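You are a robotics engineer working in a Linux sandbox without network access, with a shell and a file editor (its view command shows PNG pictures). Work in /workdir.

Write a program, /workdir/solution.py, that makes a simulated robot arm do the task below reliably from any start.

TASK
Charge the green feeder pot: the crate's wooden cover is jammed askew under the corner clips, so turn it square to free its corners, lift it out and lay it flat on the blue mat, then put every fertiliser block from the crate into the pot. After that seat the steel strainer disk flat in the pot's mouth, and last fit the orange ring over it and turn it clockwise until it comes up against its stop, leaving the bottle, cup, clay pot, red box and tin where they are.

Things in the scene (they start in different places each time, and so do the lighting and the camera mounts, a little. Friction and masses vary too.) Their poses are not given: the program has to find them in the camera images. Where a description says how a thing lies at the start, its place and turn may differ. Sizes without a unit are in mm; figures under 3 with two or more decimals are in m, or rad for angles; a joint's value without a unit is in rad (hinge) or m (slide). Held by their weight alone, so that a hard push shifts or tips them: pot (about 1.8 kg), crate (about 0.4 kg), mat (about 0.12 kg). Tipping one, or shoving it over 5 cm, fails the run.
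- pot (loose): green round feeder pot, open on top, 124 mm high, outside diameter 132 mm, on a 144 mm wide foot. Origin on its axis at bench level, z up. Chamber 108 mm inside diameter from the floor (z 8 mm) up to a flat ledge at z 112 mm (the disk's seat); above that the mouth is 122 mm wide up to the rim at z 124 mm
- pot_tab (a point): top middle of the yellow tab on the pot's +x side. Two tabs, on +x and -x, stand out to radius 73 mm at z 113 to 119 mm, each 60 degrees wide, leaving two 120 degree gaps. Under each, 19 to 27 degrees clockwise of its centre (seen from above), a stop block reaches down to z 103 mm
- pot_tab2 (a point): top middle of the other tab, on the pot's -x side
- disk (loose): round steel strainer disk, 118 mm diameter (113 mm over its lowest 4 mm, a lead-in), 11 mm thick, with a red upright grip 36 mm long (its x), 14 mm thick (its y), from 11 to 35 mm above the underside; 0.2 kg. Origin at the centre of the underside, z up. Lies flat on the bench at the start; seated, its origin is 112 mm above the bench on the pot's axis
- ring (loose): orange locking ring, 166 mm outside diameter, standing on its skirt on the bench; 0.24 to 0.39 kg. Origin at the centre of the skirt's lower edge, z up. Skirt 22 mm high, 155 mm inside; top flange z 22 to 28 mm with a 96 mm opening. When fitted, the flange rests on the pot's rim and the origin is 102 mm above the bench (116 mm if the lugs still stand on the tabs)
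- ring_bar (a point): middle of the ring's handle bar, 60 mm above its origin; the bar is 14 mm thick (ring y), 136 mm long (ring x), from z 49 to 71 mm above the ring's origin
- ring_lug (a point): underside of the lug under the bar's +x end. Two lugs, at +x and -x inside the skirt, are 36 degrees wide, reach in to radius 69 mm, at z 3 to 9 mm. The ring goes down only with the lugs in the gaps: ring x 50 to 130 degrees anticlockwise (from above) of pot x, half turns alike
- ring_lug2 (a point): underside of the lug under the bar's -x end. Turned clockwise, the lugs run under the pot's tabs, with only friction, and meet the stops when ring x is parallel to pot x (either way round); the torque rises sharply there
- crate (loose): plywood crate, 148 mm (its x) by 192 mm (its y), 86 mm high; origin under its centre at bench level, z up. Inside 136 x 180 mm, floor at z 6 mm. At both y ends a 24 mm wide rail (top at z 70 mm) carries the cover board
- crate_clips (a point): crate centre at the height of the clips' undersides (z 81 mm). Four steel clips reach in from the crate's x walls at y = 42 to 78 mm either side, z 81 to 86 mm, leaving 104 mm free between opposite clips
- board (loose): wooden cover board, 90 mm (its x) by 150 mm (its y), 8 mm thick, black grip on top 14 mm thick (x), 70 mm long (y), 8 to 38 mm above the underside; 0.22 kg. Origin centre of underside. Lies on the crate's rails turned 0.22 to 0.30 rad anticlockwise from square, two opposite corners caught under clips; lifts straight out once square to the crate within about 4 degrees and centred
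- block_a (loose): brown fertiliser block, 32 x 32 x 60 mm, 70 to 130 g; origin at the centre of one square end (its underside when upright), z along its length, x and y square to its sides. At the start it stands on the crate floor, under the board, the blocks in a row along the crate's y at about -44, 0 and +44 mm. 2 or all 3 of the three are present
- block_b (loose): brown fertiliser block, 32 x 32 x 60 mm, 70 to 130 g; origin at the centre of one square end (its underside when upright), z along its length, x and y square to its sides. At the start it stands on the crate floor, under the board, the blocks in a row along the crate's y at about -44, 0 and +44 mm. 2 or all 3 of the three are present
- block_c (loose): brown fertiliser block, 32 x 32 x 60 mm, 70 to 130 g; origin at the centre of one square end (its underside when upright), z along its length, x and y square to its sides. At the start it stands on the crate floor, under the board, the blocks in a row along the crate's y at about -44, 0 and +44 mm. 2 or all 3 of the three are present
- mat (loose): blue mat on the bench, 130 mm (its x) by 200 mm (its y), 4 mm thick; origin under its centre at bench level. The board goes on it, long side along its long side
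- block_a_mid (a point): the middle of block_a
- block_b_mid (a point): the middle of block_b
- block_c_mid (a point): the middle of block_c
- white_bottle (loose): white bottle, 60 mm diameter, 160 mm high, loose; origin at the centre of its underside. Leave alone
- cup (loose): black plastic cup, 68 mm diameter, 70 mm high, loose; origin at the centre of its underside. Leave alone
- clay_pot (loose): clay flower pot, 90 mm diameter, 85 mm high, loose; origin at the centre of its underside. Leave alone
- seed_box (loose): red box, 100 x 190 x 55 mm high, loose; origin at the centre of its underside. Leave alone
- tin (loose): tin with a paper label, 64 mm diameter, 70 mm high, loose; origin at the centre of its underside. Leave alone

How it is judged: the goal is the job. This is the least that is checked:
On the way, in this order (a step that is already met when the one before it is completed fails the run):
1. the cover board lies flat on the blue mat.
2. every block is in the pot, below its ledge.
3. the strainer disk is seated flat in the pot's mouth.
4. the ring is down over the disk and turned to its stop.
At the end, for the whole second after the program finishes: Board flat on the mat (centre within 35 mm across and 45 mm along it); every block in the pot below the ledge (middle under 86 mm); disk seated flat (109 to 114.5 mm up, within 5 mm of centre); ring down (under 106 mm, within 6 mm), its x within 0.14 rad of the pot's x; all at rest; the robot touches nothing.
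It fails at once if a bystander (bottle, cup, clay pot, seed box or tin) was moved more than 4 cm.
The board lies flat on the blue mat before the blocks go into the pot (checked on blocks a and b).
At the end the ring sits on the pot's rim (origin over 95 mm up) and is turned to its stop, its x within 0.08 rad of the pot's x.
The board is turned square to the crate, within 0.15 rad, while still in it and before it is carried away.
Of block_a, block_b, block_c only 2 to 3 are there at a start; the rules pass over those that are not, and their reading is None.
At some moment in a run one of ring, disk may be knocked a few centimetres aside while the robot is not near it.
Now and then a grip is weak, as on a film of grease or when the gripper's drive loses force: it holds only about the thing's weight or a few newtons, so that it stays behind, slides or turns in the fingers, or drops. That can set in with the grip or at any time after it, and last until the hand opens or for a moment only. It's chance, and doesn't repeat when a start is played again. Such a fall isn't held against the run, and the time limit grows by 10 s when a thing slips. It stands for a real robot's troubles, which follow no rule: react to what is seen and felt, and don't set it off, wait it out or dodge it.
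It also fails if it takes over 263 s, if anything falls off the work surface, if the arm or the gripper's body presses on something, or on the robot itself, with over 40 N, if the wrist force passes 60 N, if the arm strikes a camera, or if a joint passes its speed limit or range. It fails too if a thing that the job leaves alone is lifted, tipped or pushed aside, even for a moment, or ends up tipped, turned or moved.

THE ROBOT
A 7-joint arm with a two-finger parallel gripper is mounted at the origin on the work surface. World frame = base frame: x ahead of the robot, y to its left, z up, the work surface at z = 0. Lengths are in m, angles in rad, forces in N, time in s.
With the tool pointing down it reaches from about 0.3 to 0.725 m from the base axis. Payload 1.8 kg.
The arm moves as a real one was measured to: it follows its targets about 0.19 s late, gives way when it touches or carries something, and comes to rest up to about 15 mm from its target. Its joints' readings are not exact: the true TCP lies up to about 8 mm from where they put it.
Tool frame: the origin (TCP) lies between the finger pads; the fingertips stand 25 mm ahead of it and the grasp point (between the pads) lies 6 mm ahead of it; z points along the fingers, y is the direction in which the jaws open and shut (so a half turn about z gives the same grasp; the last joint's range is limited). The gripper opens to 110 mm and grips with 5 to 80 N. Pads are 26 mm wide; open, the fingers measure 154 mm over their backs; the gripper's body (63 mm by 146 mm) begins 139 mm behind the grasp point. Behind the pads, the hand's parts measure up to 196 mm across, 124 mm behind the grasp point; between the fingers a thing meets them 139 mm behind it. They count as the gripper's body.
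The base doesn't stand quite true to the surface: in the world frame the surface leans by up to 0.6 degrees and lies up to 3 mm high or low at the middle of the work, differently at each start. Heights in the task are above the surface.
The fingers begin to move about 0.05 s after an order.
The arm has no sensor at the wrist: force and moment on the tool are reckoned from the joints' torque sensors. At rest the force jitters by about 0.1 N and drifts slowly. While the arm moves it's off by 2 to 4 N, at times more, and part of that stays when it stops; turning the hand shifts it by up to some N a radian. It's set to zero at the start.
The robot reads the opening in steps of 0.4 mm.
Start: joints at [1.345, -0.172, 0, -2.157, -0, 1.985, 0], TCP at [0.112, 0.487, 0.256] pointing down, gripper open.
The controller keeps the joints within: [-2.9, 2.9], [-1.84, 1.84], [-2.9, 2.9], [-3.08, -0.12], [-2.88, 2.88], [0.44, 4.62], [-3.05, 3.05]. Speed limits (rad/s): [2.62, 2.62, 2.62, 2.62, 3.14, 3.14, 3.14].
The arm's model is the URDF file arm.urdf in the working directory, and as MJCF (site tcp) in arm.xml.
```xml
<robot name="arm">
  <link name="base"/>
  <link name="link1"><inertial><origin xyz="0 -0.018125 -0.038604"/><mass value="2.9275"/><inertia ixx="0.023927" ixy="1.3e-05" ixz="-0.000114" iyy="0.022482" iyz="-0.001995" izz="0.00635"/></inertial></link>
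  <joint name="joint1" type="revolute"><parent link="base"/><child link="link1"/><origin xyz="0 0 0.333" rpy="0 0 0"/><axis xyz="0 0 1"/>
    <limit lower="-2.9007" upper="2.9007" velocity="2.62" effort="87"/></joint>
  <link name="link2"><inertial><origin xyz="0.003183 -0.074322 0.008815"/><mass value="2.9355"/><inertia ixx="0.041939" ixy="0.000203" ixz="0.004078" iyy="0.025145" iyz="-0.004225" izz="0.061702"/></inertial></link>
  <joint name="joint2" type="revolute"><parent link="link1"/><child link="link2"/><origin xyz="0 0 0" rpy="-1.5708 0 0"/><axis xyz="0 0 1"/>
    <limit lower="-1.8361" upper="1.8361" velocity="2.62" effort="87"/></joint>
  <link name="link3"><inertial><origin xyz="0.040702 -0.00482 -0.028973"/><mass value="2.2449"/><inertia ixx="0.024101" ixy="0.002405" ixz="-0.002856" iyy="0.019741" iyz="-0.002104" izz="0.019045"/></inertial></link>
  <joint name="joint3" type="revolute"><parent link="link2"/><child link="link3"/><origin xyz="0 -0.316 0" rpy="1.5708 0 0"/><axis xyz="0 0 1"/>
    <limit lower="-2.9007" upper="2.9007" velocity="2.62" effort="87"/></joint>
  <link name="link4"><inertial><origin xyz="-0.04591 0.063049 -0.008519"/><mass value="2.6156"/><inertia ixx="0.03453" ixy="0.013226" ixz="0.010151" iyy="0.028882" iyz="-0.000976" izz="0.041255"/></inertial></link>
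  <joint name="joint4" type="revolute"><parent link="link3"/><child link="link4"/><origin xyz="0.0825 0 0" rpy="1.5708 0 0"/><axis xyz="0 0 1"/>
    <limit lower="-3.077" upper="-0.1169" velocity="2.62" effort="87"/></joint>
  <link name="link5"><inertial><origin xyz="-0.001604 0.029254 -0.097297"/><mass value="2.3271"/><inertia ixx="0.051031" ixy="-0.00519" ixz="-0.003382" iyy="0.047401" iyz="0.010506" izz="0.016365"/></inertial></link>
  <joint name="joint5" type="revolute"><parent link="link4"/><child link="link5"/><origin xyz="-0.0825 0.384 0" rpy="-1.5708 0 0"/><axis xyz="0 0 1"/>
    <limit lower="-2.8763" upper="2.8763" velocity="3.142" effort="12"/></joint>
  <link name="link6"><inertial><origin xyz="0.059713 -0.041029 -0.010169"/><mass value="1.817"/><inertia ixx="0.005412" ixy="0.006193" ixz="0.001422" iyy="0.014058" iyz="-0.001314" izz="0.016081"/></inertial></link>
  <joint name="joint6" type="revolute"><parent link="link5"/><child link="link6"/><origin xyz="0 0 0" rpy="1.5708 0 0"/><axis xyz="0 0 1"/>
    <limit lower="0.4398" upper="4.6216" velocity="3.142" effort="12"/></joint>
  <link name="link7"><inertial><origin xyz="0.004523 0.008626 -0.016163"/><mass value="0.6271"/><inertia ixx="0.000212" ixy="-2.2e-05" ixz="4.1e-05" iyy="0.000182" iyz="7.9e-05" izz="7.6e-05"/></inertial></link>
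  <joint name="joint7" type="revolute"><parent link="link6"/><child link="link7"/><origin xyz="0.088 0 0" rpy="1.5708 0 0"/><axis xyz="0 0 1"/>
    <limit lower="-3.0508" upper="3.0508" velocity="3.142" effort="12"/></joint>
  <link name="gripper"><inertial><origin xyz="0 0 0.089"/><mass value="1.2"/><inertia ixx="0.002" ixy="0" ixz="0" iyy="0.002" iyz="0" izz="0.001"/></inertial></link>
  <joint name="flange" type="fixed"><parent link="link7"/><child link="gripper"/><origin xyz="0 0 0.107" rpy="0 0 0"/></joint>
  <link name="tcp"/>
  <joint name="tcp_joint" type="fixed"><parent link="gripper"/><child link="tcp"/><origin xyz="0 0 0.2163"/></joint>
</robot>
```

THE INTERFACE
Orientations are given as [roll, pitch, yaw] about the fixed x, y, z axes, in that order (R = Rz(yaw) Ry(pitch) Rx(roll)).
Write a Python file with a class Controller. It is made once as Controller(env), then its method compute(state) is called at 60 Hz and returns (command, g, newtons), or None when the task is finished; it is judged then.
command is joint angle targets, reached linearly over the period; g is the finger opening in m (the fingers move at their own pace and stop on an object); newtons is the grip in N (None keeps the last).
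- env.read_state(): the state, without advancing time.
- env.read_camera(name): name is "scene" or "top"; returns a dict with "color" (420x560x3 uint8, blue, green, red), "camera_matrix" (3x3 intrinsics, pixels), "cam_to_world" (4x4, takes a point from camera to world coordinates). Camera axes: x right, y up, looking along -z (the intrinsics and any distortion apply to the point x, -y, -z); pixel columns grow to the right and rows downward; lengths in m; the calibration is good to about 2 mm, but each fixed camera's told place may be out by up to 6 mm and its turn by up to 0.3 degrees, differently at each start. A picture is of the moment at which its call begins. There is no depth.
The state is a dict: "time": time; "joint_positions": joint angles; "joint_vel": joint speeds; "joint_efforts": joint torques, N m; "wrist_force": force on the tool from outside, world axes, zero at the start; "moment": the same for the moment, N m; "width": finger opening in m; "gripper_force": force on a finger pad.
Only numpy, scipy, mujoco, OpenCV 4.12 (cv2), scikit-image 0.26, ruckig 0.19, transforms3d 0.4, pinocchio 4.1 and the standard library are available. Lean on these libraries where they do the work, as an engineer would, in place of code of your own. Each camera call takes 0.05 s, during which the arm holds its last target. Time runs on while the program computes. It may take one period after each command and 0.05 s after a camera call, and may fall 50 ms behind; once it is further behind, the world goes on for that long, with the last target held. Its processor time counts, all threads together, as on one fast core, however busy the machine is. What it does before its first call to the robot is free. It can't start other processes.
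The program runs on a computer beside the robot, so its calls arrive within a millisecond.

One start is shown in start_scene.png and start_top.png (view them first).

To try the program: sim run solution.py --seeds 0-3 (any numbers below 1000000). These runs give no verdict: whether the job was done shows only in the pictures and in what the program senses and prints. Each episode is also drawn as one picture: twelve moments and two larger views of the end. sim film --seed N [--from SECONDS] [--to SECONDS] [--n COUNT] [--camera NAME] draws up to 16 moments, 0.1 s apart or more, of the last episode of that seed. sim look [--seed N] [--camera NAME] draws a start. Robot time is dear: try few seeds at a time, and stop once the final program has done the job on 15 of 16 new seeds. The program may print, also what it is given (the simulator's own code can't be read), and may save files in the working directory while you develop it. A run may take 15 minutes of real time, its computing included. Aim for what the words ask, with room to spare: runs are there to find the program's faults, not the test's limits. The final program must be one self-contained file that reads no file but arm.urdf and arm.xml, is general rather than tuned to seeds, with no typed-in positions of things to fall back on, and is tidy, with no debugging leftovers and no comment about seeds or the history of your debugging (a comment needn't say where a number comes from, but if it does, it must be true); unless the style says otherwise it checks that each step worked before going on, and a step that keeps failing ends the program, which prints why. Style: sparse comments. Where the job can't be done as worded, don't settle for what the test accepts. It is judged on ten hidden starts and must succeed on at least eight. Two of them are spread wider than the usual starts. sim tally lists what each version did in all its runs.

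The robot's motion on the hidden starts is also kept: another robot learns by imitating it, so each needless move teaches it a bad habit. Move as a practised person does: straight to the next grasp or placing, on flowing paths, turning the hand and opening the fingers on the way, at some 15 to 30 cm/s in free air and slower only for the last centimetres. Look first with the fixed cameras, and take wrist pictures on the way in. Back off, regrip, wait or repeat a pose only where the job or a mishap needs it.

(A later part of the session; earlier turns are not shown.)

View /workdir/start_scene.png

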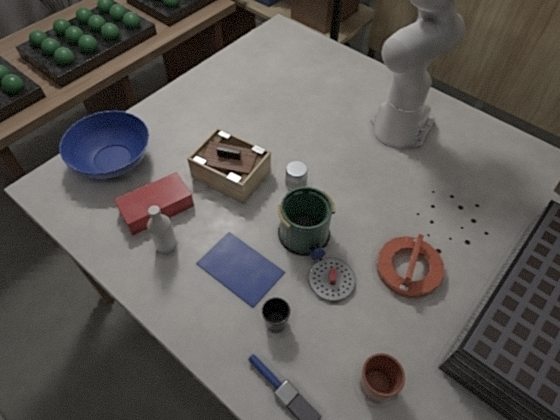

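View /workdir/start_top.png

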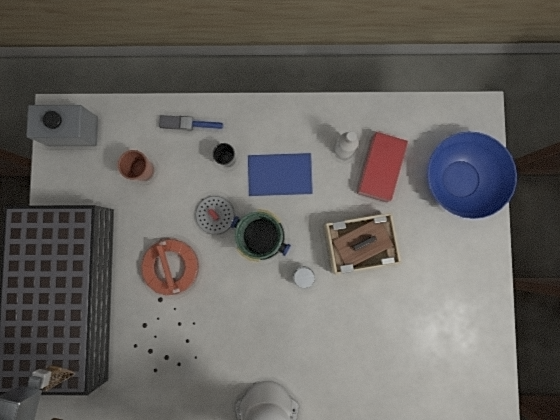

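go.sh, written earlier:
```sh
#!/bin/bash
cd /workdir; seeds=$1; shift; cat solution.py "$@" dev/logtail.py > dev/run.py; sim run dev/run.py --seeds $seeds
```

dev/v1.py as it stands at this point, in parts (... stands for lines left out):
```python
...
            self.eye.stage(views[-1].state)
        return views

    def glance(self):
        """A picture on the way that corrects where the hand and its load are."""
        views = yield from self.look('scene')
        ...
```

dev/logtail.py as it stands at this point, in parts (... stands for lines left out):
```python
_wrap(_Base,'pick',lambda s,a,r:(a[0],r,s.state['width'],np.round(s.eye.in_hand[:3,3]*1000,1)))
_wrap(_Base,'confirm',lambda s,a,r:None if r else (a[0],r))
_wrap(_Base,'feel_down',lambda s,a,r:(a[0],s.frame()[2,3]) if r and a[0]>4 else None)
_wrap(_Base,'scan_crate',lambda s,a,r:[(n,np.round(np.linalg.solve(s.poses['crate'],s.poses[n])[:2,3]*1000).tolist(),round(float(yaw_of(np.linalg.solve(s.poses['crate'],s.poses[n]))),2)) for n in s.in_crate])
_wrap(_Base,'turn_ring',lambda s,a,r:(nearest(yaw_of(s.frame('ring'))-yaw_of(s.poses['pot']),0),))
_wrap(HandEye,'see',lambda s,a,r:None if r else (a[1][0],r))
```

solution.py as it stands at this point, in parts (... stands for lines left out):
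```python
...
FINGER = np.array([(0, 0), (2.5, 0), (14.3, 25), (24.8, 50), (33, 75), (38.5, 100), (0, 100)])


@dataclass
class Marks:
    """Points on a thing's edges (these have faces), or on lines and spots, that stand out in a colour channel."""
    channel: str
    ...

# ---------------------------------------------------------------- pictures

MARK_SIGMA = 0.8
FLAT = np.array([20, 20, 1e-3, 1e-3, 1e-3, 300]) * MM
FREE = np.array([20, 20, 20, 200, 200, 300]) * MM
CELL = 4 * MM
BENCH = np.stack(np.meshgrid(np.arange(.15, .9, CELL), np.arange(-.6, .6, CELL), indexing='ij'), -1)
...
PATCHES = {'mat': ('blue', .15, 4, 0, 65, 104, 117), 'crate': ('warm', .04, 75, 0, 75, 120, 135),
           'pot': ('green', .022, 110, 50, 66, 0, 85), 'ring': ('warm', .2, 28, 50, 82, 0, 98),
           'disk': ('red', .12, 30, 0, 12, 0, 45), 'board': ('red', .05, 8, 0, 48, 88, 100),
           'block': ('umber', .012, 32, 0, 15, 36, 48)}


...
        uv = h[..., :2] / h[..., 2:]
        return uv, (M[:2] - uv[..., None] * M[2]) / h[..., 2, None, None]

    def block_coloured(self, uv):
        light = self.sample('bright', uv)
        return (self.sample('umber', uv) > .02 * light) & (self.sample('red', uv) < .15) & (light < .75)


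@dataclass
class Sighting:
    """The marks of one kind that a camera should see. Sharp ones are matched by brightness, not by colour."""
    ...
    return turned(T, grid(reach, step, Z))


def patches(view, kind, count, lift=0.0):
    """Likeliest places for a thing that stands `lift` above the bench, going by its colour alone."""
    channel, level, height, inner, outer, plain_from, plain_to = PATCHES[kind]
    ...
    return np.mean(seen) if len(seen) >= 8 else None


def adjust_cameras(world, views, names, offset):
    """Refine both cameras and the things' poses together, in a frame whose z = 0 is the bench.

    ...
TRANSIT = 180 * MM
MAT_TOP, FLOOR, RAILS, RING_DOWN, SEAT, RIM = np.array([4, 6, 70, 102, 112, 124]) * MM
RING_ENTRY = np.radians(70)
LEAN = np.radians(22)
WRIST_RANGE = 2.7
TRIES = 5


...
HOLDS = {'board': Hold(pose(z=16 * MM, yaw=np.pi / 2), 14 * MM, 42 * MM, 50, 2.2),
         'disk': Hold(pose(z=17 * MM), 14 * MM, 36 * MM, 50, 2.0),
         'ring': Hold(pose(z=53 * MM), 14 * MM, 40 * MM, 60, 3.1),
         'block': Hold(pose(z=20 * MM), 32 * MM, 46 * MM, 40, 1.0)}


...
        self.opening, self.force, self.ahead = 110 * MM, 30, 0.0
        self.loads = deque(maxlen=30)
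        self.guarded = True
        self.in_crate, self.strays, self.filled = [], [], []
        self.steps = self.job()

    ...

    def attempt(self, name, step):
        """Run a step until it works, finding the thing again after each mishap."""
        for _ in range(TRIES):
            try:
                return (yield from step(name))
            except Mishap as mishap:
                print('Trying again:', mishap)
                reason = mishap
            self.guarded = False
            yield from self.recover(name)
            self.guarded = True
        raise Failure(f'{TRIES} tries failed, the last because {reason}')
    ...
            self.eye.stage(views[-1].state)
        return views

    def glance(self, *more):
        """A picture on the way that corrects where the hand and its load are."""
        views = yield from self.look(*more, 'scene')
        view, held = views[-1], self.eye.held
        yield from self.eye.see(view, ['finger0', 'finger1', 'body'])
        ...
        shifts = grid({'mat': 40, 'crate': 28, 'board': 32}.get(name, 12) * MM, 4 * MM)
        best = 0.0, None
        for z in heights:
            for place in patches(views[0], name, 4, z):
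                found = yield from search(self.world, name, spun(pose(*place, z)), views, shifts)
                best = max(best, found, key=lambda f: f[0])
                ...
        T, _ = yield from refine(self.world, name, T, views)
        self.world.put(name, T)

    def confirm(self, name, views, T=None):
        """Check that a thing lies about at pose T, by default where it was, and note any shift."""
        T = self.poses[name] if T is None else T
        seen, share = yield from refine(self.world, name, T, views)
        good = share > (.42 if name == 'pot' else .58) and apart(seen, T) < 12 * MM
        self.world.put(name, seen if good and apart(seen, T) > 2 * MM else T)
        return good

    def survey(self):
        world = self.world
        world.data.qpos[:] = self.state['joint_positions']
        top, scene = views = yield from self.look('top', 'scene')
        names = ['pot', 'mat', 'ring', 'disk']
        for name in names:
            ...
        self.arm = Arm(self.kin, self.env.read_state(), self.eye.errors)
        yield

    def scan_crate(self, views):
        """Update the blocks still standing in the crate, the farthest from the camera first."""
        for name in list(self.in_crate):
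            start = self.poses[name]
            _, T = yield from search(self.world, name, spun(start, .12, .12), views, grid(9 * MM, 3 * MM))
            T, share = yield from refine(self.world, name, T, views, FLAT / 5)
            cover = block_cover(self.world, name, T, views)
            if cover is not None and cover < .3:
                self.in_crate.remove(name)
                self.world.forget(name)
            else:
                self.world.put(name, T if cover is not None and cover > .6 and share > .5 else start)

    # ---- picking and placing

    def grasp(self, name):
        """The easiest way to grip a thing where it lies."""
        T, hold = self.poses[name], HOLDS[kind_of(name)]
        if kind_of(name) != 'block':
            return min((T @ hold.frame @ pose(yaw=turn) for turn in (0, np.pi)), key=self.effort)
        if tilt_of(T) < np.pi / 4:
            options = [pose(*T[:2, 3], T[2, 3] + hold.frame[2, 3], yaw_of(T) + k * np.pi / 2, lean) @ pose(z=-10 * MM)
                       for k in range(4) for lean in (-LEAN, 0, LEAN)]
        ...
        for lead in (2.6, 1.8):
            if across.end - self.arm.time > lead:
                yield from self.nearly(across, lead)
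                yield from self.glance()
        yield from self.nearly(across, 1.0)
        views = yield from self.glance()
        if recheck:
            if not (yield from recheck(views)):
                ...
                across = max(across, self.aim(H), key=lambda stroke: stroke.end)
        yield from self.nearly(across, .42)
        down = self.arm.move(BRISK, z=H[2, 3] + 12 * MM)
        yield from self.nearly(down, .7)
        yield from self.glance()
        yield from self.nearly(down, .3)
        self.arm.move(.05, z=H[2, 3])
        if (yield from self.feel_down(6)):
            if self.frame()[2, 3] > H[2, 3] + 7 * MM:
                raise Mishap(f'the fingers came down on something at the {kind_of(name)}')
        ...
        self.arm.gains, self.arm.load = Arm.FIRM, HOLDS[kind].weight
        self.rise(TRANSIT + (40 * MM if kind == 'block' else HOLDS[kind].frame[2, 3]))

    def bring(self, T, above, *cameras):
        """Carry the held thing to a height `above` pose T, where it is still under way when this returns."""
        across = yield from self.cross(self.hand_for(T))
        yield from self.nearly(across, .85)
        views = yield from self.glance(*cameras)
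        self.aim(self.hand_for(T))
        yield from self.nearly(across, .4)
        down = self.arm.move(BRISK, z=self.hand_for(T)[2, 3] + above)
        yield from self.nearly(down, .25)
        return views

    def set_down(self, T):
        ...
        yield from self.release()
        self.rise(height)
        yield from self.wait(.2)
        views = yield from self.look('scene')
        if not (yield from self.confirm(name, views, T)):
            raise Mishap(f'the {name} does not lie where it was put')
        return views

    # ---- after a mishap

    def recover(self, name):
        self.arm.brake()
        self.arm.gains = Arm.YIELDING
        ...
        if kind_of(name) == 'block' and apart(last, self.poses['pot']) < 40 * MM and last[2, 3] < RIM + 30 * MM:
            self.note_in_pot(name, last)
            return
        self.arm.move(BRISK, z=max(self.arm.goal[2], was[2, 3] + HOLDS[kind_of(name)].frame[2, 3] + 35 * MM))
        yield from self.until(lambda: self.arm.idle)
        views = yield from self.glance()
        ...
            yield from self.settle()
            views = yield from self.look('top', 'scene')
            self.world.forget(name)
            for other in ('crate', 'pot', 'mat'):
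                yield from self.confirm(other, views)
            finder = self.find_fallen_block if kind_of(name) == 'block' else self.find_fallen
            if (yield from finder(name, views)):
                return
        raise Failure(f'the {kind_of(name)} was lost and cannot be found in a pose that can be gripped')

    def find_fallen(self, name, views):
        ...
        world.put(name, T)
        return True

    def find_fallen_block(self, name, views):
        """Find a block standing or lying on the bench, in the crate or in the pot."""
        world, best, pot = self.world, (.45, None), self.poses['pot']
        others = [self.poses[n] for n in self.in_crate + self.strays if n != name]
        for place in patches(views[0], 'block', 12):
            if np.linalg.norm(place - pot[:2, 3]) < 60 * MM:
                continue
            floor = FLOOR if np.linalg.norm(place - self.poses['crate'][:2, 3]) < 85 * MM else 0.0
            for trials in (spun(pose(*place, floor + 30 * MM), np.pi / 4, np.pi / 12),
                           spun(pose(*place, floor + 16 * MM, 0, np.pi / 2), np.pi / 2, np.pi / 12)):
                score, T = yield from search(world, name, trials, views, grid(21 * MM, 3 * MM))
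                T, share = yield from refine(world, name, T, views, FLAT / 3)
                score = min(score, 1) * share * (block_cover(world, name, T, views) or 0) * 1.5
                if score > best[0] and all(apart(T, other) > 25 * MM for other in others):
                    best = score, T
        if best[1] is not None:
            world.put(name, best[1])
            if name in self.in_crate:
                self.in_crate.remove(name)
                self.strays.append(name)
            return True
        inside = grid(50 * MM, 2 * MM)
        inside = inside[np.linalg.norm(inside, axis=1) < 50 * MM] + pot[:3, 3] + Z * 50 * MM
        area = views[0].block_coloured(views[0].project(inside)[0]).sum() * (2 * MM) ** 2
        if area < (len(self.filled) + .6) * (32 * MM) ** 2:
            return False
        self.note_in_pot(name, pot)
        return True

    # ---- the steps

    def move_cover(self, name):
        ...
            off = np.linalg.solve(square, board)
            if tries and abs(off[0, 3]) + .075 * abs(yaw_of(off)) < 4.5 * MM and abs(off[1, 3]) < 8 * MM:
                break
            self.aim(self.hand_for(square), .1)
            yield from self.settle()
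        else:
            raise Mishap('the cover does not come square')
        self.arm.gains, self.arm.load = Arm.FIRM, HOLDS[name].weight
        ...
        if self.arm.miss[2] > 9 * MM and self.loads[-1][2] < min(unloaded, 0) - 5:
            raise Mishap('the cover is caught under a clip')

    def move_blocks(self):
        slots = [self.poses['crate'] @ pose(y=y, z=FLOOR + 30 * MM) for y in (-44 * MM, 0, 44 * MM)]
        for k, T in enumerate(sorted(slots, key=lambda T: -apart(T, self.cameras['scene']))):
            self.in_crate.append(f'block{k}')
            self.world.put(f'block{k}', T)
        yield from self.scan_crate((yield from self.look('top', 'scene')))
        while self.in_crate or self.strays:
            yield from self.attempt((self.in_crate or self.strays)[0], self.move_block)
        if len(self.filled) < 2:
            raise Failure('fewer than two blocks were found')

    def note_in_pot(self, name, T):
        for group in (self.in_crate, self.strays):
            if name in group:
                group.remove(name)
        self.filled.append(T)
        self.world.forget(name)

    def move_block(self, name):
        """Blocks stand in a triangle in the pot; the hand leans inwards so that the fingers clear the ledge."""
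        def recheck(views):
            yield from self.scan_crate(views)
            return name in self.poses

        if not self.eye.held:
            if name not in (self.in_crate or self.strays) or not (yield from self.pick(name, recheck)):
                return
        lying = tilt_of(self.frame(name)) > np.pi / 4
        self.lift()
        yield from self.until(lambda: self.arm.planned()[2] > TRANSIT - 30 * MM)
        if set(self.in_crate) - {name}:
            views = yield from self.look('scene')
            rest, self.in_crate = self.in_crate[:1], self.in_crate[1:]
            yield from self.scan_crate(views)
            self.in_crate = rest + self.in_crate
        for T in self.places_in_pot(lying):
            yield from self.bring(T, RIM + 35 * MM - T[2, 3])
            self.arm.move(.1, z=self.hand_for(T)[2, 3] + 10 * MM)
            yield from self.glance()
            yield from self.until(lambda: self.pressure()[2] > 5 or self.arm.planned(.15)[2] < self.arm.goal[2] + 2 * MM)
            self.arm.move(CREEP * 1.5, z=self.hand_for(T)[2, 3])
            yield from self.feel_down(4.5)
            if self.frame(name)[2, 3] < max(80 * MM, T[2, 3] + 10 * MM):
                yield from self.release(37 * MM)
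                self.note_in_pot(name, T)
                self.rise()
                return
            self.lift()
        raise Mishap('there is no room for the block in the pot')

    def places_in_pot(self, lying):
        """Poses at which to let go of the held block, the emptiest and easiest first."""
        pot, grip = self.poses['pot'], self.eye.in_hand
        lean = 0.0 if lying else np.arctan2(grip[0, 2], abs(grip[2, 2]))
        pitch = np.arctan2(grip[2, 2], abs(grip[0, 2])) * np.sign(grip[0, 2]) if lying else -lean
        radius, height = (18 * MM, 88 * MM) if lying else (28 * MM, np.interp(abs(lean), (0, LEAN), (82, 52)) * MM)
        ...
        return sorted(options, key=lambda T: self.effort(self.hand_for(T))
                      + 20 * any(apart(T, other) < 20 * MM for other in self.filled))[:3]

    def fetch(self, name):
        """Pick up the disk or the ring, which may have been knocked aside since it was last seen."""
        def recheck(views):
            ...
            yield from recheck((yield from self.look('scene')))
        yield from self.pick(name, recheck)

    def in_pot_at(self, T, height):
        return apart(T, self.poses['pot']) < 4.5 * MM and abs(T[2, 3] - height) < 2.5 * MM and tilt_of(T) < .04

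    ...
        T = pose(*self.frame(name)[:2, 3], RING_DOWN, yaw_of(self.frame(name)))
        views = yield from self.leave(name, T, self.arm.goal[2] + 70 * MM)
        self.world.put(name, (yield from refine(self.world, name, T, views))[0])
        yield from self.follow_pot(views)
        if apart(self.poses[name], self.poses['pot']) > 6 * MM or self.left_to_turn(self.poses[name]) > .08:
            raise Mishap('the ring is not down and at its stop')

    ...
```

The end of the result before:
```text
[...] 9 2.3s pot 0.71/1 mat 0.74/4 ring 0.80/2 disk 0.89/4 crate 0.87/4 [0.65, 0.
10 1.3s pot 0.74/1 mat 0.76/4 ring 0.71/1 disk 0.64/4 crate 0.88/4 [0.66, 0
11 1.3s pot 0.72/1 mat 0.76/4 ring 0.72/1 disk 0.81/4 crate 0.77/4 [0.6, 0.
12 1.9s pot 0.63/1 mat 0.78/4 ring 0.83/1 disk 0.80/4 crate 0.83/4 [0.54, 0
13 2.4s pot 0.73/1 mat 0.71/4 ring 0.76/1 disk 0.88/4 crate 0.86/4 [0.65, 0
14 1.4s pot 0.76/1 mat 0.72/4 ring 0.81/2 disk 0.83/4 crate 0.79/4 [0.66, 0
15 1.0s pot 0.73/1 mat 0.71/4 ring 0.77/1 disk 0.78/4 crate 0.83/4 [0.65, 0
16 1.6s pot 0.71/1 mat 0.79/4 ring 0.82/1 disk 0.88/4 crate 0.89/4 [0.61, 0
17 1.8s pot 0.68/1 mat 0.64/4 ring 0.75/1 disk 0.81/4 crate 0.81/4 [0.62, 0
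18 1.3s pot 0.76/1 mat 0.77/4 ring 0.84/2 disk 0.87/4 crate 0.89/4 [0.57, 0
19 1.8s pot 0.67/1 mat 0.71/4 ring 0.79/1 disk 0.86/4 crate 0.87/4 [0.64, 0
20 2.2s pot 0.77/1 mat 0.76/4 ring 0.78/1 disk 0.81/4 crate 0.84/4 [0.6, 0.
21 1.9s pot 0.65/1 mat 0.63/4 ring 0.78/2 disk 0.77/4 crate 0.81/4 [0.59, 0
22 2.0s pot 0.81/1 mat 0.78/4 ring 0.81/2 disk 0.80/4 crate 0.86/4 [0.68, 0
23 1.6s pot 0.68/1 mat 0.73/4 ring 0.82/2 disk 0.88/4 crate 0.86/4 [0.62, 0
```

```bash
cd /workdir; python - <<'E'
s=open('solution.py').read()
def rep(a,b):
    global s
    assert s.count(a)==1,(s.count(a),a); s=s.replace(a,b)
def between(a,b,new):
    global s
    assert s.count(a)==1,a
    i=s.index(a); j=s.index(b,i+1) if b else len(s); s=s[:i]+new+s[j:]
between("    def block_coloured","@dataclass\nclass Sighting",'''    def hue(self, uv):
        """Rises from yellow plywood to red-brown fertiliser, whatever the shade."""
        return self.sample('umber', uv) / (self.sample('bright', uv) + .02)


''')
between("def patches(","def adjust_cameras",'''def wood_hue(world, view):
    points = transform(world.poses['crate'], np.array([(x, y, 66) for x in (-45, -35, 35, 45)
                                                       for y in range(-40, 41, 8)]) * MM)
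    clear = world.rays(view.eye, points)[0] == 'crate'
    return np.median(view.hue(view.project(points)[0])[clear]) if clear.sum() > 5 else -.02


def block_coloured(world, view, uv):
    light = view.sample('bright', uv)
    return ((view.hue(uv) > min(wood_hue(world, view) + BLOCK_HUE, .04)) & (view.sample('warm', uv) > .13 * light)
            & (view.sample('red', uv) < .13) & (light < .7))


def block_top(world, name, T, view):
    """Pixels on a block's top that nothing hides and that no other block lies behind."""
    lying = tilt_of(T) > np.pi / 4
    along = T[:3, 2] * 2 if lying else T[:3, 0]
    points = T[:3, 3] + Z * (16 if lying else 30) * MM + grid(9 * MM, 3 * MM, along, unit(np.cross(Z, along)))
    world.stage(name, pose(z=-5))
    part, beyond = world.rays(view.eye, points)
    world.stage(name, T)
    return view.project(points)[0][(part != 'block') & (beyond > 0)]


def block_cover(world, name, T, views):
    """Share of a block's visible top that has a block's colour."""
    tops = [(view, block_top(world, name, T, view)) for view in views]
    hits = [hit for view, uv in tops if len(uv) for hit in block_coloured(world, view, uv)]
    return sum(hits) / (len(hits) + 3)


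class Slot:
    """What the pictures so far say about one of the three places for a block in the crate."""
    SHIFTS = grid(7 * MM, MM)

    def __init__(self, centre):
        self.centre, self.hues = centre, []
        self.scores = -np.square(self.SHIFTS / (3 * MM)).sum(1) / 2

    @property
    def pose(self):
        return pose(*self.SHIFTS[self.scores.argmax()]) @ self.centre

    @property
    def hue(self):
        return np.mean(self.hues) if len(self.hues) > 12 else np.inf

    def add(self, world, name, view):
        uv = block_top(world, name, self.centre, view)
        if len(uv):
            self.hues.extend(view.hue(uv) - wood_hue(world, view))
        for fine in (False, True):
            sightings = sight(world, name, self.centre, [view], fine)
            self.scores += shift_scores(sightings, self.centre, self.SHIFTS) * count_marks(sightings) / 3


def patches(world, view, kind, count, lift=0.0):
    """Likeliest places for a thing that stands `lift` above the bench, going by its colour alone."""
    channel, level, height, inner, outer, plain_from, plain_to = PATCHES[kind]
    uv, _ = view.project(np.dstack([BENCH, np.full(BENCH.shape[:2], height * MM + lift)]))
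    mask = view.sample(channel, uv) > level if channel else block_coloured(world, view, uv)
    r = np.hypot(*np.mgrid[-36:37, -36:37]) * CELL / MM
    core = (r >= inner) & (r <= outer)
    rest = ~core & (r >= plain_from) & (r <= plain_to)
    fit = cv2.filter2D(mask.astype(np.float32), -1, core / core.sum() - rest / rest.sum(),
                       borderType=cv2.BORDER_CONSTANT)
    places = []
    while len(places) < count and fit.max() > .25:
        places.append(BENCH[np.unravel_index(fit.argmax(), fit.shape)])
        fit[np.linalg.norm(BENCH - places[-1], axis=2) < min(2.5 * outer, 70) * MM] = 0
    return places


''')
rep("'block': ('umber', .012, 32,","'block': (None, 0, 32,")
rep("MARK_SIGMA = 0.8\n","MARK_SIGMA = 0.8\nBLOCK_HUE = .04\n")
rep("32 * MM, 46 * MM, 40, 1.0","32 * MM, 50 * MM, 40, 1.0")
rep("self.in_crate, self.strays, self.filled = [], [], []","self.slots, self.empty_slot, self.strays, self.filled = {}, None, [], []")
rep("for place in patches(views[0], name, 4, z):","for place in patches(self.world, views[0], name, 4, z):")
rep("        for _ in range(TRIES):\n","        for tries in range(TRIES):\n")
rep("yield from self.recover(name)","yield from self.recover(name, thorough=tries > 1)")
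between("    def confirm(","    def survey",'''    def confirm(self, name, views, T=None):
        """Whether a thing lies about at pose T, by default where it was; None if it is hidden. Notes any shift."""
        T = self.poses[name] if T is None else T
        if count_marks(sight(self.world, name, T, views, fine=True)) < 35:
            self.world.put(name, T)
            return None
        seen, share = yield from refine(self.world, name, T, views)
        good = share > (.45 if name == 'pot' else .6) and apart(seen, T) < 12 * MM
        self.world.put(name, seen if good and np.abs(difference(seen, T)[[0, 1, 5]] / (2 * MM, 2 * MM, .08)).max() > 1 else T)
        return bool(good)

''')
between("    def scan_crate","    # ---- picking",'''    def scan_crate(self, views):
        """Weigh up which slots hold a block, and where; at most one of the three is empty."""
        for view in views:
            self.eye.stage(view.state)
            for name, slot in self.slots.items():
                slot.add(self.world, name, view)
                yield BUSY
            palest = min(self.slots, key=lambda name: self.slots[name].hue, default=None)
            if palest:
                self.empty_slot = palest if self.slots[palest].hue < BLOCK_HUE else None
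            for name, slot in self.slots.items():
                self.world.put(name, slot.pose)
            if self.empty_slot:
                self.world.forget(self.empty_slot)

''')
rep("""            return min((T @ hold.frame @ pose(yaw=turn) for turn in (0, np.pi)), key=self.effort)
""","""            onward = -1.5 if name == 'ring' and T[2, 3] > RAILS else 0.0
            return min((T @ hold.frame @ pose(yaw=turn) for turn in (0, np.pi)), key=lambda H: self.effort(H, onward))
""")
rep("""        yield from self.nearly(down, .7)
        yield from self.glance()
""","""        yield from self.nearly(down, .7)
        views = yield from self.glance()
        if name in ('disk', 'ring') and (yield from self.knocked(name, views)):
            raise Mishap(f'the {name} is not where it was')
""")
rep("""        if not (yield from self.confirm(name, views, T)):
""","""        if (yield from self.confirm(name, views, T)) is False:
""")
between("    def recover(","    def hunt",'''    def recover(self, name, thorough):
        """Stop; unless the thing is still held, open the hand and find it, nearby first."""
        self.arm.brake()
        self.arm.gains = Arm.YIELDING
        yield from self.until(lambda: self.arm.idle)
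        yield from self.wait(.1)
        self.relax()
        if self.eye.held and self.gripping(name):
            yield from self.settle()
            return
        kind, pot, was = kind_of(name), self.poses['pot'], self.poses[name]
        last = self.frame(name) if self.eye.held else was
        self.eye.held, self.arm.load = None, 0.0
        into_pot = kind == 'block' and apart(last, pot) < 36 * MM and last[2, 3] < RIM + 40 * MM
        self.opening, self.force = LOOSE_ON_BLOCK if into_pot else HOLDS[kind].opening, 15
        yield from self.wait(.25)
        self.arm.gains = Arm.FIRM
        if into_pot:
            self.note_in_pot(name, last)
            return
        self.arm.move(BRISK, z=max(self.arm.goal[2], (last if was is last else was)[2, 3] + HOLDS[kind].frame[2, 3] + 40 * MM))
        yield from self.until(lambda: self.arm.idle)
        if thorough or not (yield from self.find_nearby(name, was, last)):
            yield from self.hunt(name, last)
        if name in self.poses and kind == 'block' and name not in self.strays:
            self.slots.pop(name, None)
            self.strays.append(name)

    def find_nearby(self, name, was, last):
        """Look where the thing lay before, in its seat if it was over that, and on the open bench."""
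        world, views = self.world, (yield from self.glance())
        guesses = [was]
        for seat, owner, height in (('disk', 'pot', SEAT), ('ring', 'pot', RING_DOWN), ('board', 'mat', MAT_TOP)):
            if name == seat and apart(last, self.poses[owner]) < 15 * MM:
                guesses.insert(0, pose(*self.poses[owner][:2, 3], height, yaw_of(last)))
        for guess in guesses:
            _, T = yield from search(world, name, spun(guess, .3, .1), views, grid(6 * MM, 3 * MM))
            T, share = yield from refine(world, name, T, views)
            looks_right = kind_of(name) != 'block' or block_cover(world, name, T, views) > .75
            if share > .7 and apart(T, guess) < (5 if guess is not was else 10) * MM and looks_right:
                world.put(name, T)
                return True
        return name in ('disk', 'ring') and (yield from self.find_on_bench(name, views))

    def find_on_bench(self, name, views):
        score, T = yield from self.find(name, views)
        if score > .55:
            T, share = yield from refine(self.world, name, T, views)
            if share > .72:
                self.world.put(name, T)
                return True
        self.world.stage(name, self.poses[name])
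        return False

''')
rep("(last if was is last else was)[2, 3] + HOLDS","was[2, 3] + HOLDS")
rep('''        raise Failure(f'the {kind_of(name)} was lost''','''            if name in self.slots and not self.empty_slot:
                del self.slots[name]
                return
        raise Failure(f'the {kind_of(name)} was lost''')
rep('''            for other in ('crate', 'pot', 'mat'):
                yield from self.confirm(other, views)
''','''            for other in ('crate', 'pot', 'mat'):
                yield from self.confirm(other, views)
            for slot in self.slots.values():
                slot.follow(self.poses['crate'])
''')
rep('''    def __init__(self, centre):
        self.centre, self.hues = centre, []
        self.scores = -np.square(self.SHIFTS / (3 * MM)).sum(1) / 2
''','''    def __init__(self, crate, y):
        self.y, self.hues = y, []
        self.scores = -np.square(self.SHIFTS / (3 * MM)).sum(1) / 2
        self.follow(crate)

    def follow(self, crate):
        self.centre = crate @ pose(0, self.y, 36 * MM)
''')
between("    def find_fallen_block","    # ---- the steps",'''    def find_fallen_block(self, name, views):
        """Find a block standing or lying on the bench, in the crate or in the pot."""
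        world, top, pot, best = self.world, views[0], self.poses['pot'], (.3, None)
        others = [T for other, T in self.poses.items() if kind_of(other) == 'block']
        for place in patches(world, top, 'block', 14):
            spot = pose(*place)
            if apart(spot, pot) < 60 * MM or self.first_view.sample('light', top.project(spot[None, :3, 3])[0]) < .3 < 1 and apart(spot, self.poses['crate']) > .12:
                continue
            floor = -world.rays(spot[:3, 3] + Z * 15 * MM, spot[None, :3, 3])[1][0]
            floor = max(floor, 0.0)
            for trials in (spun(pose(*place, floor + 30 * MM), np.pi / 4, np.pi / 12),
                           spun(pose(*place, floor + 16 * MM, 0, np.pi / 2), np.pi / 2, np.pi / 12)):
                score, T = yield from search(world, name, trials, views, grid(21 * MM, 3 * MM))
                T, share = yield from refine(world, name, T, views, FLAT / 3)
                score *= share * block_cover(world, name, T, views)
                world.forget(name)
                if score > best[0] and all(apart(T, other) > 25 * MM for other in others):
                    best = score, T
        if best[1] is not None:
            world.put(name, best[1])
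            return True
        inside = grid(50 * MM, 2 * MM)
        inside = inside[np.linalg.norm(inside, axis=1) < 50 * MM] + pot[:3, 3] + Z * 50 * MM
        area = (top.sample('red', top.project(inside)[0]) > .012).sum() * (2 * MM) ** 2
        if name in self.slots or area < (len(self.filled) + .6) * (32 * MM) ** 2:
            return False
        self.note_in_pot(name, pot)
        return True

''')
rep("""            if apart(spot, pot) < 60 * MM or self.first_view.sample('light', top.project(spot[None, :3, 3])[0]) < .3 < 1 and apart(spot, self.poses['crate']) > .12:
                continue
            floor = -world.rays(spot[:3, 3] + Z * 15 * MM, spot[None, :3, 3])[1][0]
            floor = max(floor, 0.0)
""","""            if apart(spot, pot) < 60 * MM:
                continue
            floor = max(-world.rays(spot[:3, 3] + Z * 15 * MM, spot[None, :3, 3])[1][0], 0.0)
""")
rep("""            self.aim(self.hand_for(square), .1)
""","""            self.aim(self.hand_for(square), .1)
            self.arm.move(CREEP, z=self.hand_for(square)[2, 3])
""")
between("    def move_blocks","    def places_in_pot",'''    def move_blocks(self):
        slots = [Slot(self.poses['crate'], y * MM) for y in (-44, 0, 44)]
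        for k, slot in enumerate(sorted(slots, key=lambda slot: -apart(slot.centre, self.cameras['scene']))):
            self.slots[f'block{k}'] = slot
            self.world.put(f'block{k}', slot.centre)
        yield from self.scan_crate((yield from self.look('top', 'scene')))
        while self.next_block():
            yield from self.attempt(self.next_block(), self.move_block)
        if len(self.filled) < 2:
            raise Failure('fewer than two blocks were found')

    def next_block(self):
        """Standing blocks go first, so that a lying one comes to rest on them and not under them."""
        names = self.strays + [name for name in self.slots if name != self.empty_slot]
        return min(names, key=lambda name: tilt_of(self.poses[name]) > np.pi / 4, default=None)

    def note_in_pot(self, name, T):
        self.strays.remove(name)
        self.filled.append(T)
        self.world.forget(name)

    def move_block(self, name):
        """Blocks stand in a triangle in the pot; the hand leans inwards so that the fingers clear the ledge."""
        def recheck(views):
            yield from self.scan_crate(views)
            return name in self.poses

        if not self.eye.held:
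            if name != self.next_block() or not (yield from self.pick(name, recheck)):
                return
            if self.slots.pop(name, None):
                self.strays.append(name)
        self.lift()
        if self.slots:
            yield from self.until(lambda: self.arm.planned()[2] > TRANSIT - 40 * MM)
            yield from self.scan_crate((yield from self.look('scene')))
        for T in self.places_in_pot(tilt_of(self.frame(name)) > np.pi / 4):
            yield from self.bring(T, RIM + 35 * MM - T[2, 3])
            down = self.arm.move(.11, z=self.hand_for(T)[2, 3] + 8 * MM)
            self.aim(self.hand_for(T))
            yield from self.until(lambda: self.pressure()[2] > 5 or self.arm.time > down.end - .2)
            self.arm.move(CREEP, z=self.hand_for(T)[2, 3])
            yield from self.feel_down(4.5)
            if self.frame(name)[2, 3] < max(80 * MM, T[2, 3] + 10 * MM):
                yield from self.release(LOOSE_ON_BLOCK)
                self.note_in_pot(name, T)
                self.rise()
                if self.slots:
                    yield from self.scan_crate((yield from self.look('top', 'scene')))
                return
            self.lift()
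        raise Mishap('there is no room for the block in the pot')

''')
between("    def fetch(","    def in_pot_at",'''    def knocked(self, name, views):
        was = self.poses[name]
        if was[2, 3] > MM or tilt_of(was) > 0.01:
            return False
        return (yield from self.confirm(name, views)) is False or apart(self.poses[name], was) > 5 * MM

    def fetch(self, name):
        """Pick up the disk or the ring, which may have been knocked aside since it was last seen."""
        def recheck(views):
            if (yield from self.knocked(name, views)) and (yield from self.find_on_bench(name, views)):
                print(f'The {name} has been moved')
            if self.poses['ring'][2, 3] < RAILS:
                yield from self.confirm('pot', views)
            return True

        yield from recheck((yield from self.look('scene')))
        yield from self.pick(name, recheck)

''')
rep("LEAN = np.radians(22)\n","LEAN = np.radians(22)\nLOOSE_ON_BLOCK = 37 * MM\n")
rep("def bring(self, T, above, *cameras):","def bring(self, T, above):"); rep("        views = yield from self.glance(*cameras)\n","        yield from self.glance()\n"); rep("""        yield from self.nearly(down, .25)
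        return views
""","""        yield from self.nearly(down, .25)
""")
rep("def glance(self, *more):","def glance(self):"); rep("self.look(*more, 'scene')","self.look('scene')")
between("        yield from self.follow_pot(views)\n        if apart",None,'''        if apart(self.poses[name], self.poses['pot']) > 6 * MM or self.left_to_turn(self.poses[name]) > .04:
            raise Mishap('the ring is not down and at its stop')

    def left_to_turn(self, ring):
        return nearest(yaw_of(ring) - yaw_of(self.poses['pot']), 1.0)

    def turn_ring(self, name):
        """Turn clockwise, quickly to near the stop and then slowly until the wrist is held back."""
        self.arm.gains, self.arm.load = Arm.YIELDING, 0.0
        stop = coordinates(self.frame())[3] - self.left_to_turn(self.frame(name))
        if self.arm.goal[3] > stop + .25:
            yield from self.nearly(self.arm.move(.2, yaw=stop + .15), .25)
        self.arm.move(.04, yaw=min(stop, self.arm.goal[3]) - .12)
        yield from self.until(lambda: self.left_to_turn(self.frame(name)) < .05 or self.arm.idle)
        free = self.arm.miss[5]
        yield from self.until(lambda: self.arm.miss[5] < free - .004 or self.arm.idle)
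        felt = not self.arm.idle
        self.arm.brake()
        yield from self.wait(.12)
        if not felt or self.left_to_turn(self.frame(name)) > .02:
            views = yield from self.glance()
            _, pot = yield from search(self.world, 'pot', spun(self.poses['pot'], step=.02), views, np.zeros((1, 3)))
            if abs(nearest(yaw_of(pot) - yaw_of(self.poses['pot']), 0)) > .2:
                print('The pot has turned along with the ring')
                self.world.put('pot', pot)
''')
open('solution.py','w').write(s)
t=open('dev/logtail.py').read()
i=t.index("_wrap(_Base,'scan_crate'"); j=t.index("\n",i)
t=t[:i]+"_wrap(_Base,'scan_crate',lambda s,a,r:[f'{n[-1]}:{q.hue:.3f}/{len(q.hues)}{np.round(np.linalg.solve(q.centre,q.pose)[:2,3]*1000)}' for n,q in s.slots.items()] or None)"+t[j:]
t=t.replace("(nearest(yaw_of(s.frame('ring'))-yaw_of(s.poses['pot']),0),))","(s.left_to_turn(s.frame('ring')),))")
t+='''_wrap(_Base,'release',lambda s,a,r:('block in-hand fix',np.round(s.eye.x[16:]*1000,1)) if a else None)
for _n in('find_nearby','find_fallen','find_fallen_block','find_on_bench'): _wrap(_Base,_n,lambda s,a,r:(a[0],r,*((np.round(s.poses[a[0]][:3,3],3),'tilt',tilt_of(s.poses[a[0]])) if r and a[0] in s.poses else ())))
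'''
open('dev/logtail.py','w').write(t)
E
sed -i 's/patches(views\[0\]/patches(self.world,views[0]/' dev/sv.py; time dev/go.sh 6-9
```

```text
seed 6: ran (49.56 s, 0.41 s of it while the program computed)
  peaks (forces smoothed over 0.04 s; joint_speed as a share of its limit): {'wrist_N': 6.71, 'joint_speed': 0.53}
  printed:
    [5.2]   pick board True 0.0116 [  0.2  -0.  -15.5]
    [10.8]   set_down board -0.0015 off [1.3 0.2]
    [11.6]   scan_crate 0:0.047/50[-2. -3.] 1:-0.012/49[-3. -1.] 2:0.041/49[2. 1.]
    [13.2]   scan_crate 0:0.057/95[-2. -3.] 1:-0.012/49[-3. -2.] 2:0.043/68[2. 1.]
    [15.1]   pick block0 True 0.0299 [ 7.1  0.  -7.5]
    [15.8]   scan_crate 1:-0.009/98[-5.  3.] 2:0.044/87[2. 1.]
    [19.3]   release block in-hand fix [ 1.2 -0.   0.4  0.2  0.3  0.2]
    [19.5]   scan_crate 1:-0.009/196[-5.  3.] 2:0.047/155[2. 1.]
    [20.6]   scan_crate 1:-0.009/245[-5.  3.] 2:0.048/174[2. 1.]
    [22.5]   pick block2 True 0.0299 [-7.7  0.  -8.1]
    [23.2]   scan_crate 1:-0.008/250[-5.  3.]
    [26.5]   release block in-hand fix [-0.6  0.   0.7  0.3  0.1 -0. ]
    [26.6]   scan_crate 1:-0.005/348[-5.  3.]
    [29.7]   pick disk True 0.0116 [ -0.   -0.  -16.8]
    [30.1] Trying again: the disk slipped in the fingers
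    [31.3]   find_nearby disk True [0.597 0.238 0.   ] tilt 0.0
    [32.8]   pick disk True 0.0105 [ -0.   -0.  -17.2]
    [36.5]   set_down disk 0.0004 off [ 1.2 -0.9]
    [37.1]   confirm ring False
    [37.3]   find_on_bench ring True [0.37  0.364 0.   ] tilt 0.0
    [37.3] The ring has been moved
    [40.4]   pick ring True 0.0105 [ -0.4   0.  -52.7]
    [45.0]   set_down ring -0.0004 off [1.7 0. ]
    [47.2]   turn_ring -0.0446
    [48.2] Done: cover on the mat, 2 blocks in the pot, disk seated, ring at its stop
    [48.2] log 474609
seed 7: ran (45.7 s, 0.53 s of it while the program computed)
  peaks (forces smoothed over 0.04 s; joint_speed as a share of its limit): {'wrist_N': 7.55, 'joint_speed': 0.64}
  printed:
    [5.3]   pick board True 0.012 [  0.2  -0.  -15.4]
    [10.2]   set_down board 0.0027 off [-0.1 -1. ]
    [10.9]   scan_crate 0:-0.004/49[ 3. -3.] 1:0.064/49[ 3. -0.] 2:0.068/49[-2.  0.]
    [12.4]   scan_crate 0:0.005/87[ 3. -4.] 1:0.064/49[ 3. -0.] 2:0.062/95[-2.  0.]
    [14.3]   pick block1 True 0.0299 [-7.9  0.  -8.2]
    [14.9]   scan_crate 0:0.007/121[ 4. -4.] 2:0.060/144[-2.  0.]
    [16.5]   see block1 False
    [16.5]   see block1 False
    [18.9]   release block in-hand fix [-0.1  0.   0.1  0.   0.1 -0. ]
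    [19.1]   scan_crate 0:0.007/219[ 3. -5.] 2:0.063/242[-2.  0.]
    [20.6]   scan_crate 0:0.008/268[ 4. -4.] 2:0.062/291[-2.  0.]
    [22.5]   pick block2 True 0.0303 [-7.6  0.  -8.5]
    [23.2]   scan_crate 0:0.009/317[ 5. -6.]
    [27.1]   release block in-hand fix [ 0.3  0.  -0.2  0.   0.1 -0.1]
    [27.3]   scan_crate 0:0.009/415[ 4. -6.]
    [30.4]   pick disk True 0.0116 [ -0.1   0.  -15.9]
    [32.8]   see finger0 False
    [34.2]   set_down disk 0.0002 off [ 1.3 -1. ]
    [34.8]   confirm ring False
    [35.0]   find_on_bench ring True [0.568 0.192 0.   ] tilt 0.0
    [35.0] The ring has been moved
    [35.5]   see finger0 False
    [37.4]   pick ring True 0.0116 [  0.2  -0.  -52.6]
    [41.1]   set_down ring -0.0001 off [ 1.5 -0. ]
    [43.4]   turn_ring -0.0359
    [44.3] Done: cover on the mat, 2 blocks in the pot, disk seated, ring at its stop
    [44.3] log 449272
seed 8: ran (62.72 s, 0.5 s of it while the program computed)
  peaks (forces smoothed over 0.04 s; joint_speed as a share of its limit): {'wrist_N': 12.84, 'joint_speed': 0.63}
  printed:
    [5.3]   pick board True 0.012 [  0.    0.  -15.5]
    [10.3]   set_down board -0.0007 off [1.  0.1]
    [11.0]   scan_crate 0:0.099/49[-3. -4.] 1:0.104/49[-1. -1.] 2:0.104/49[1. 1.]
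    [12.3]   scan_crate 0:0.073/98[-3. -2.] 1:0.104/49[-2. -0.] 2:0.104/49[1. 1.]
    [14.2]   pick block0 True 0.0299 [ 7.5  0.  -7.6]
    [14.9]   scan_crate 1:0.073/98[-1.  0.] 2:0.104/49[2. 0.]
    [18.8]   release block in-hand fix [-2.7 -0.  -0.8  0.   0.6 -0.1]
    [19.0]   scan_crate 1:0.072/196[-3.  1.] 2:0.106/98[2. 0.]
    [19.7]   see finger0 False
    [20.6]   scan_crate 1:0.066/245[-2. -0.] 2:0.106/98[2. 0.]
    [22.5]   pick block1 True 0.0299 [ 7.8  0.  -7.3]
    [23.1]   scan_crate 2:0.084/147[2. 0.]
    [24.7]   see block1 False
    [27.2]   release block in-hand fix [ -3.4  -0.    7.5  -0.1 -27.5  -0.4]
    [27.3]   scan_crate 2:0.081/245[2. 0.]
    [29.0]   scan_crate 2:0.074/294[2. 0.]
    [30.9]   pick block2 True 0.0299 [ 7.7  0.  -8. ]
    [36.7]   feel_down 4.5 0.0967
    [36.8] Trying again: something is in the way of the hand
    [41.7]   release block in-hand fix [2.6 0.  1.2 0.3 0.1 0.1]
    [41.8]   confirm disk False
    [41.9]   find_on_bench disk True [0.366 0.308 0.   ] tilt 0.0
    [41.9] The disk has been moved
    [45.1]   pick disk True 0.0116 [  0.1  -0.  -15.6]
    [48.8]   set_down disk 0.0005 off [ 1.2 -0. ]
    [51.7]   pick ring True 0.0116 [ -0.5  -0.  -52.8]
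    [52.0] Trying again: the ring slipped in the fingers
    [53.2]   find_nearby ring True [ 0.596  0.23  -0.   ] tilt 0.0
    [54.6]   pick ring True 0.0101 [  0.5  -0.  -53.5]
    [55.9]   see finger0 False
    [58.3]   set_down ring 0.0003 off [1.4 0.1]
    [60.4]   turn_ring -0.028
    [61.3] Done: cover on the mat, 3 blocks in the pot, disk seated, ring at its stop
    [61.3] log 474578
seed 9: ran (47.64 s, 0.51 s of it while the program computed)
  peaks (forces smoothed over 0.04 s; joint_speed as a share of its limit): {'wrist_N': 7.32, 'joint_speed': 0.57}
  printed:
    [5.3]   pick board True 0.012 [ -0.    0.  -15.6]
    [9.9]   set_down board -0.0011 off [1.  0.1]
    [10.6]   scan_crate 0:0.107/49[-2. -2.] 1:-0.001/49[ 1. -0.] 2:0.118/49[-1. -1.]
    [11.6]   scan_crate 0:0.117/95[-3.  2.] 1:-0.001/49[ 5. -0.] 2:0.122/92[-2. -1.]
    [13.5]   pick block0 True 0.0299 [ 7.  -0.  -7.6]
    [14.2]   scan_crate 1:-0.006/98[ 4. -1.] 2:0.125/135[-1.  2.]
    [15.9]   see block0 False
    [18.3]   release block in-hand fix [-4.4 -0.   1.7  0.1 12.2 -0. ]
    [18.5]   scan_crate 1:-0.005/196[6. 1.] 2:0.127/227[-2.  2.]
    [20.1]   scan_crate 1:-0.004/245[6. 2.] 2:0.127/227[-1.  2.]
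    [22.0]   pick block2 True 0.0299 [-8.1 -0.  -8.3]
    [22.7]   scan_crate 1:-0.003/288[7. 2.]
    [26.6]   release block in-hand fix [-2.  -0.   0.9  0.1  0.1  0.3]
    [26.8]   scan_crate 1:-0.003/337[7. 2.]
    [29.6]   pick disk True 0.0105 [  0.1  -0.  -17. ]
    [29.9] Trying again: the disk slipped in the fingers
    [31.1]   find_nearby disk True [ 0.671  0.257 -0.   ] tilt 0.0
    [32.5]   pick disk True 0.0105 [  0.3  -0.  -17.9]
    [35.9]   set_down disk 0.0007 off [ 1.3 -0.3]
    [39.1]   pick ring True 0.0101 [ -0.3  -0.  -52.5]
    [43.1]   set_down ring 0.0 off [1.2 0.1]
    [45.4]   turn_ring -0.0606
    [46.3] Done: cover on the mat, 2 blocks in the pot, disk seated, ring at its stop
    [46.3] log 493318
seed 6 drawn, picture: /workdir/pics/film_38_6.png
seed 7 drawn, picture: /workdir/pics/film_38_7.png
seed 8 drawn, picture: /workdir/pics/film_38_8.png
seed 9 drawn, picture: /workdir/pics/film_38_9.png
4 run

real	4m44.814s
user	0m0.056s
sys	0m0.059s
```

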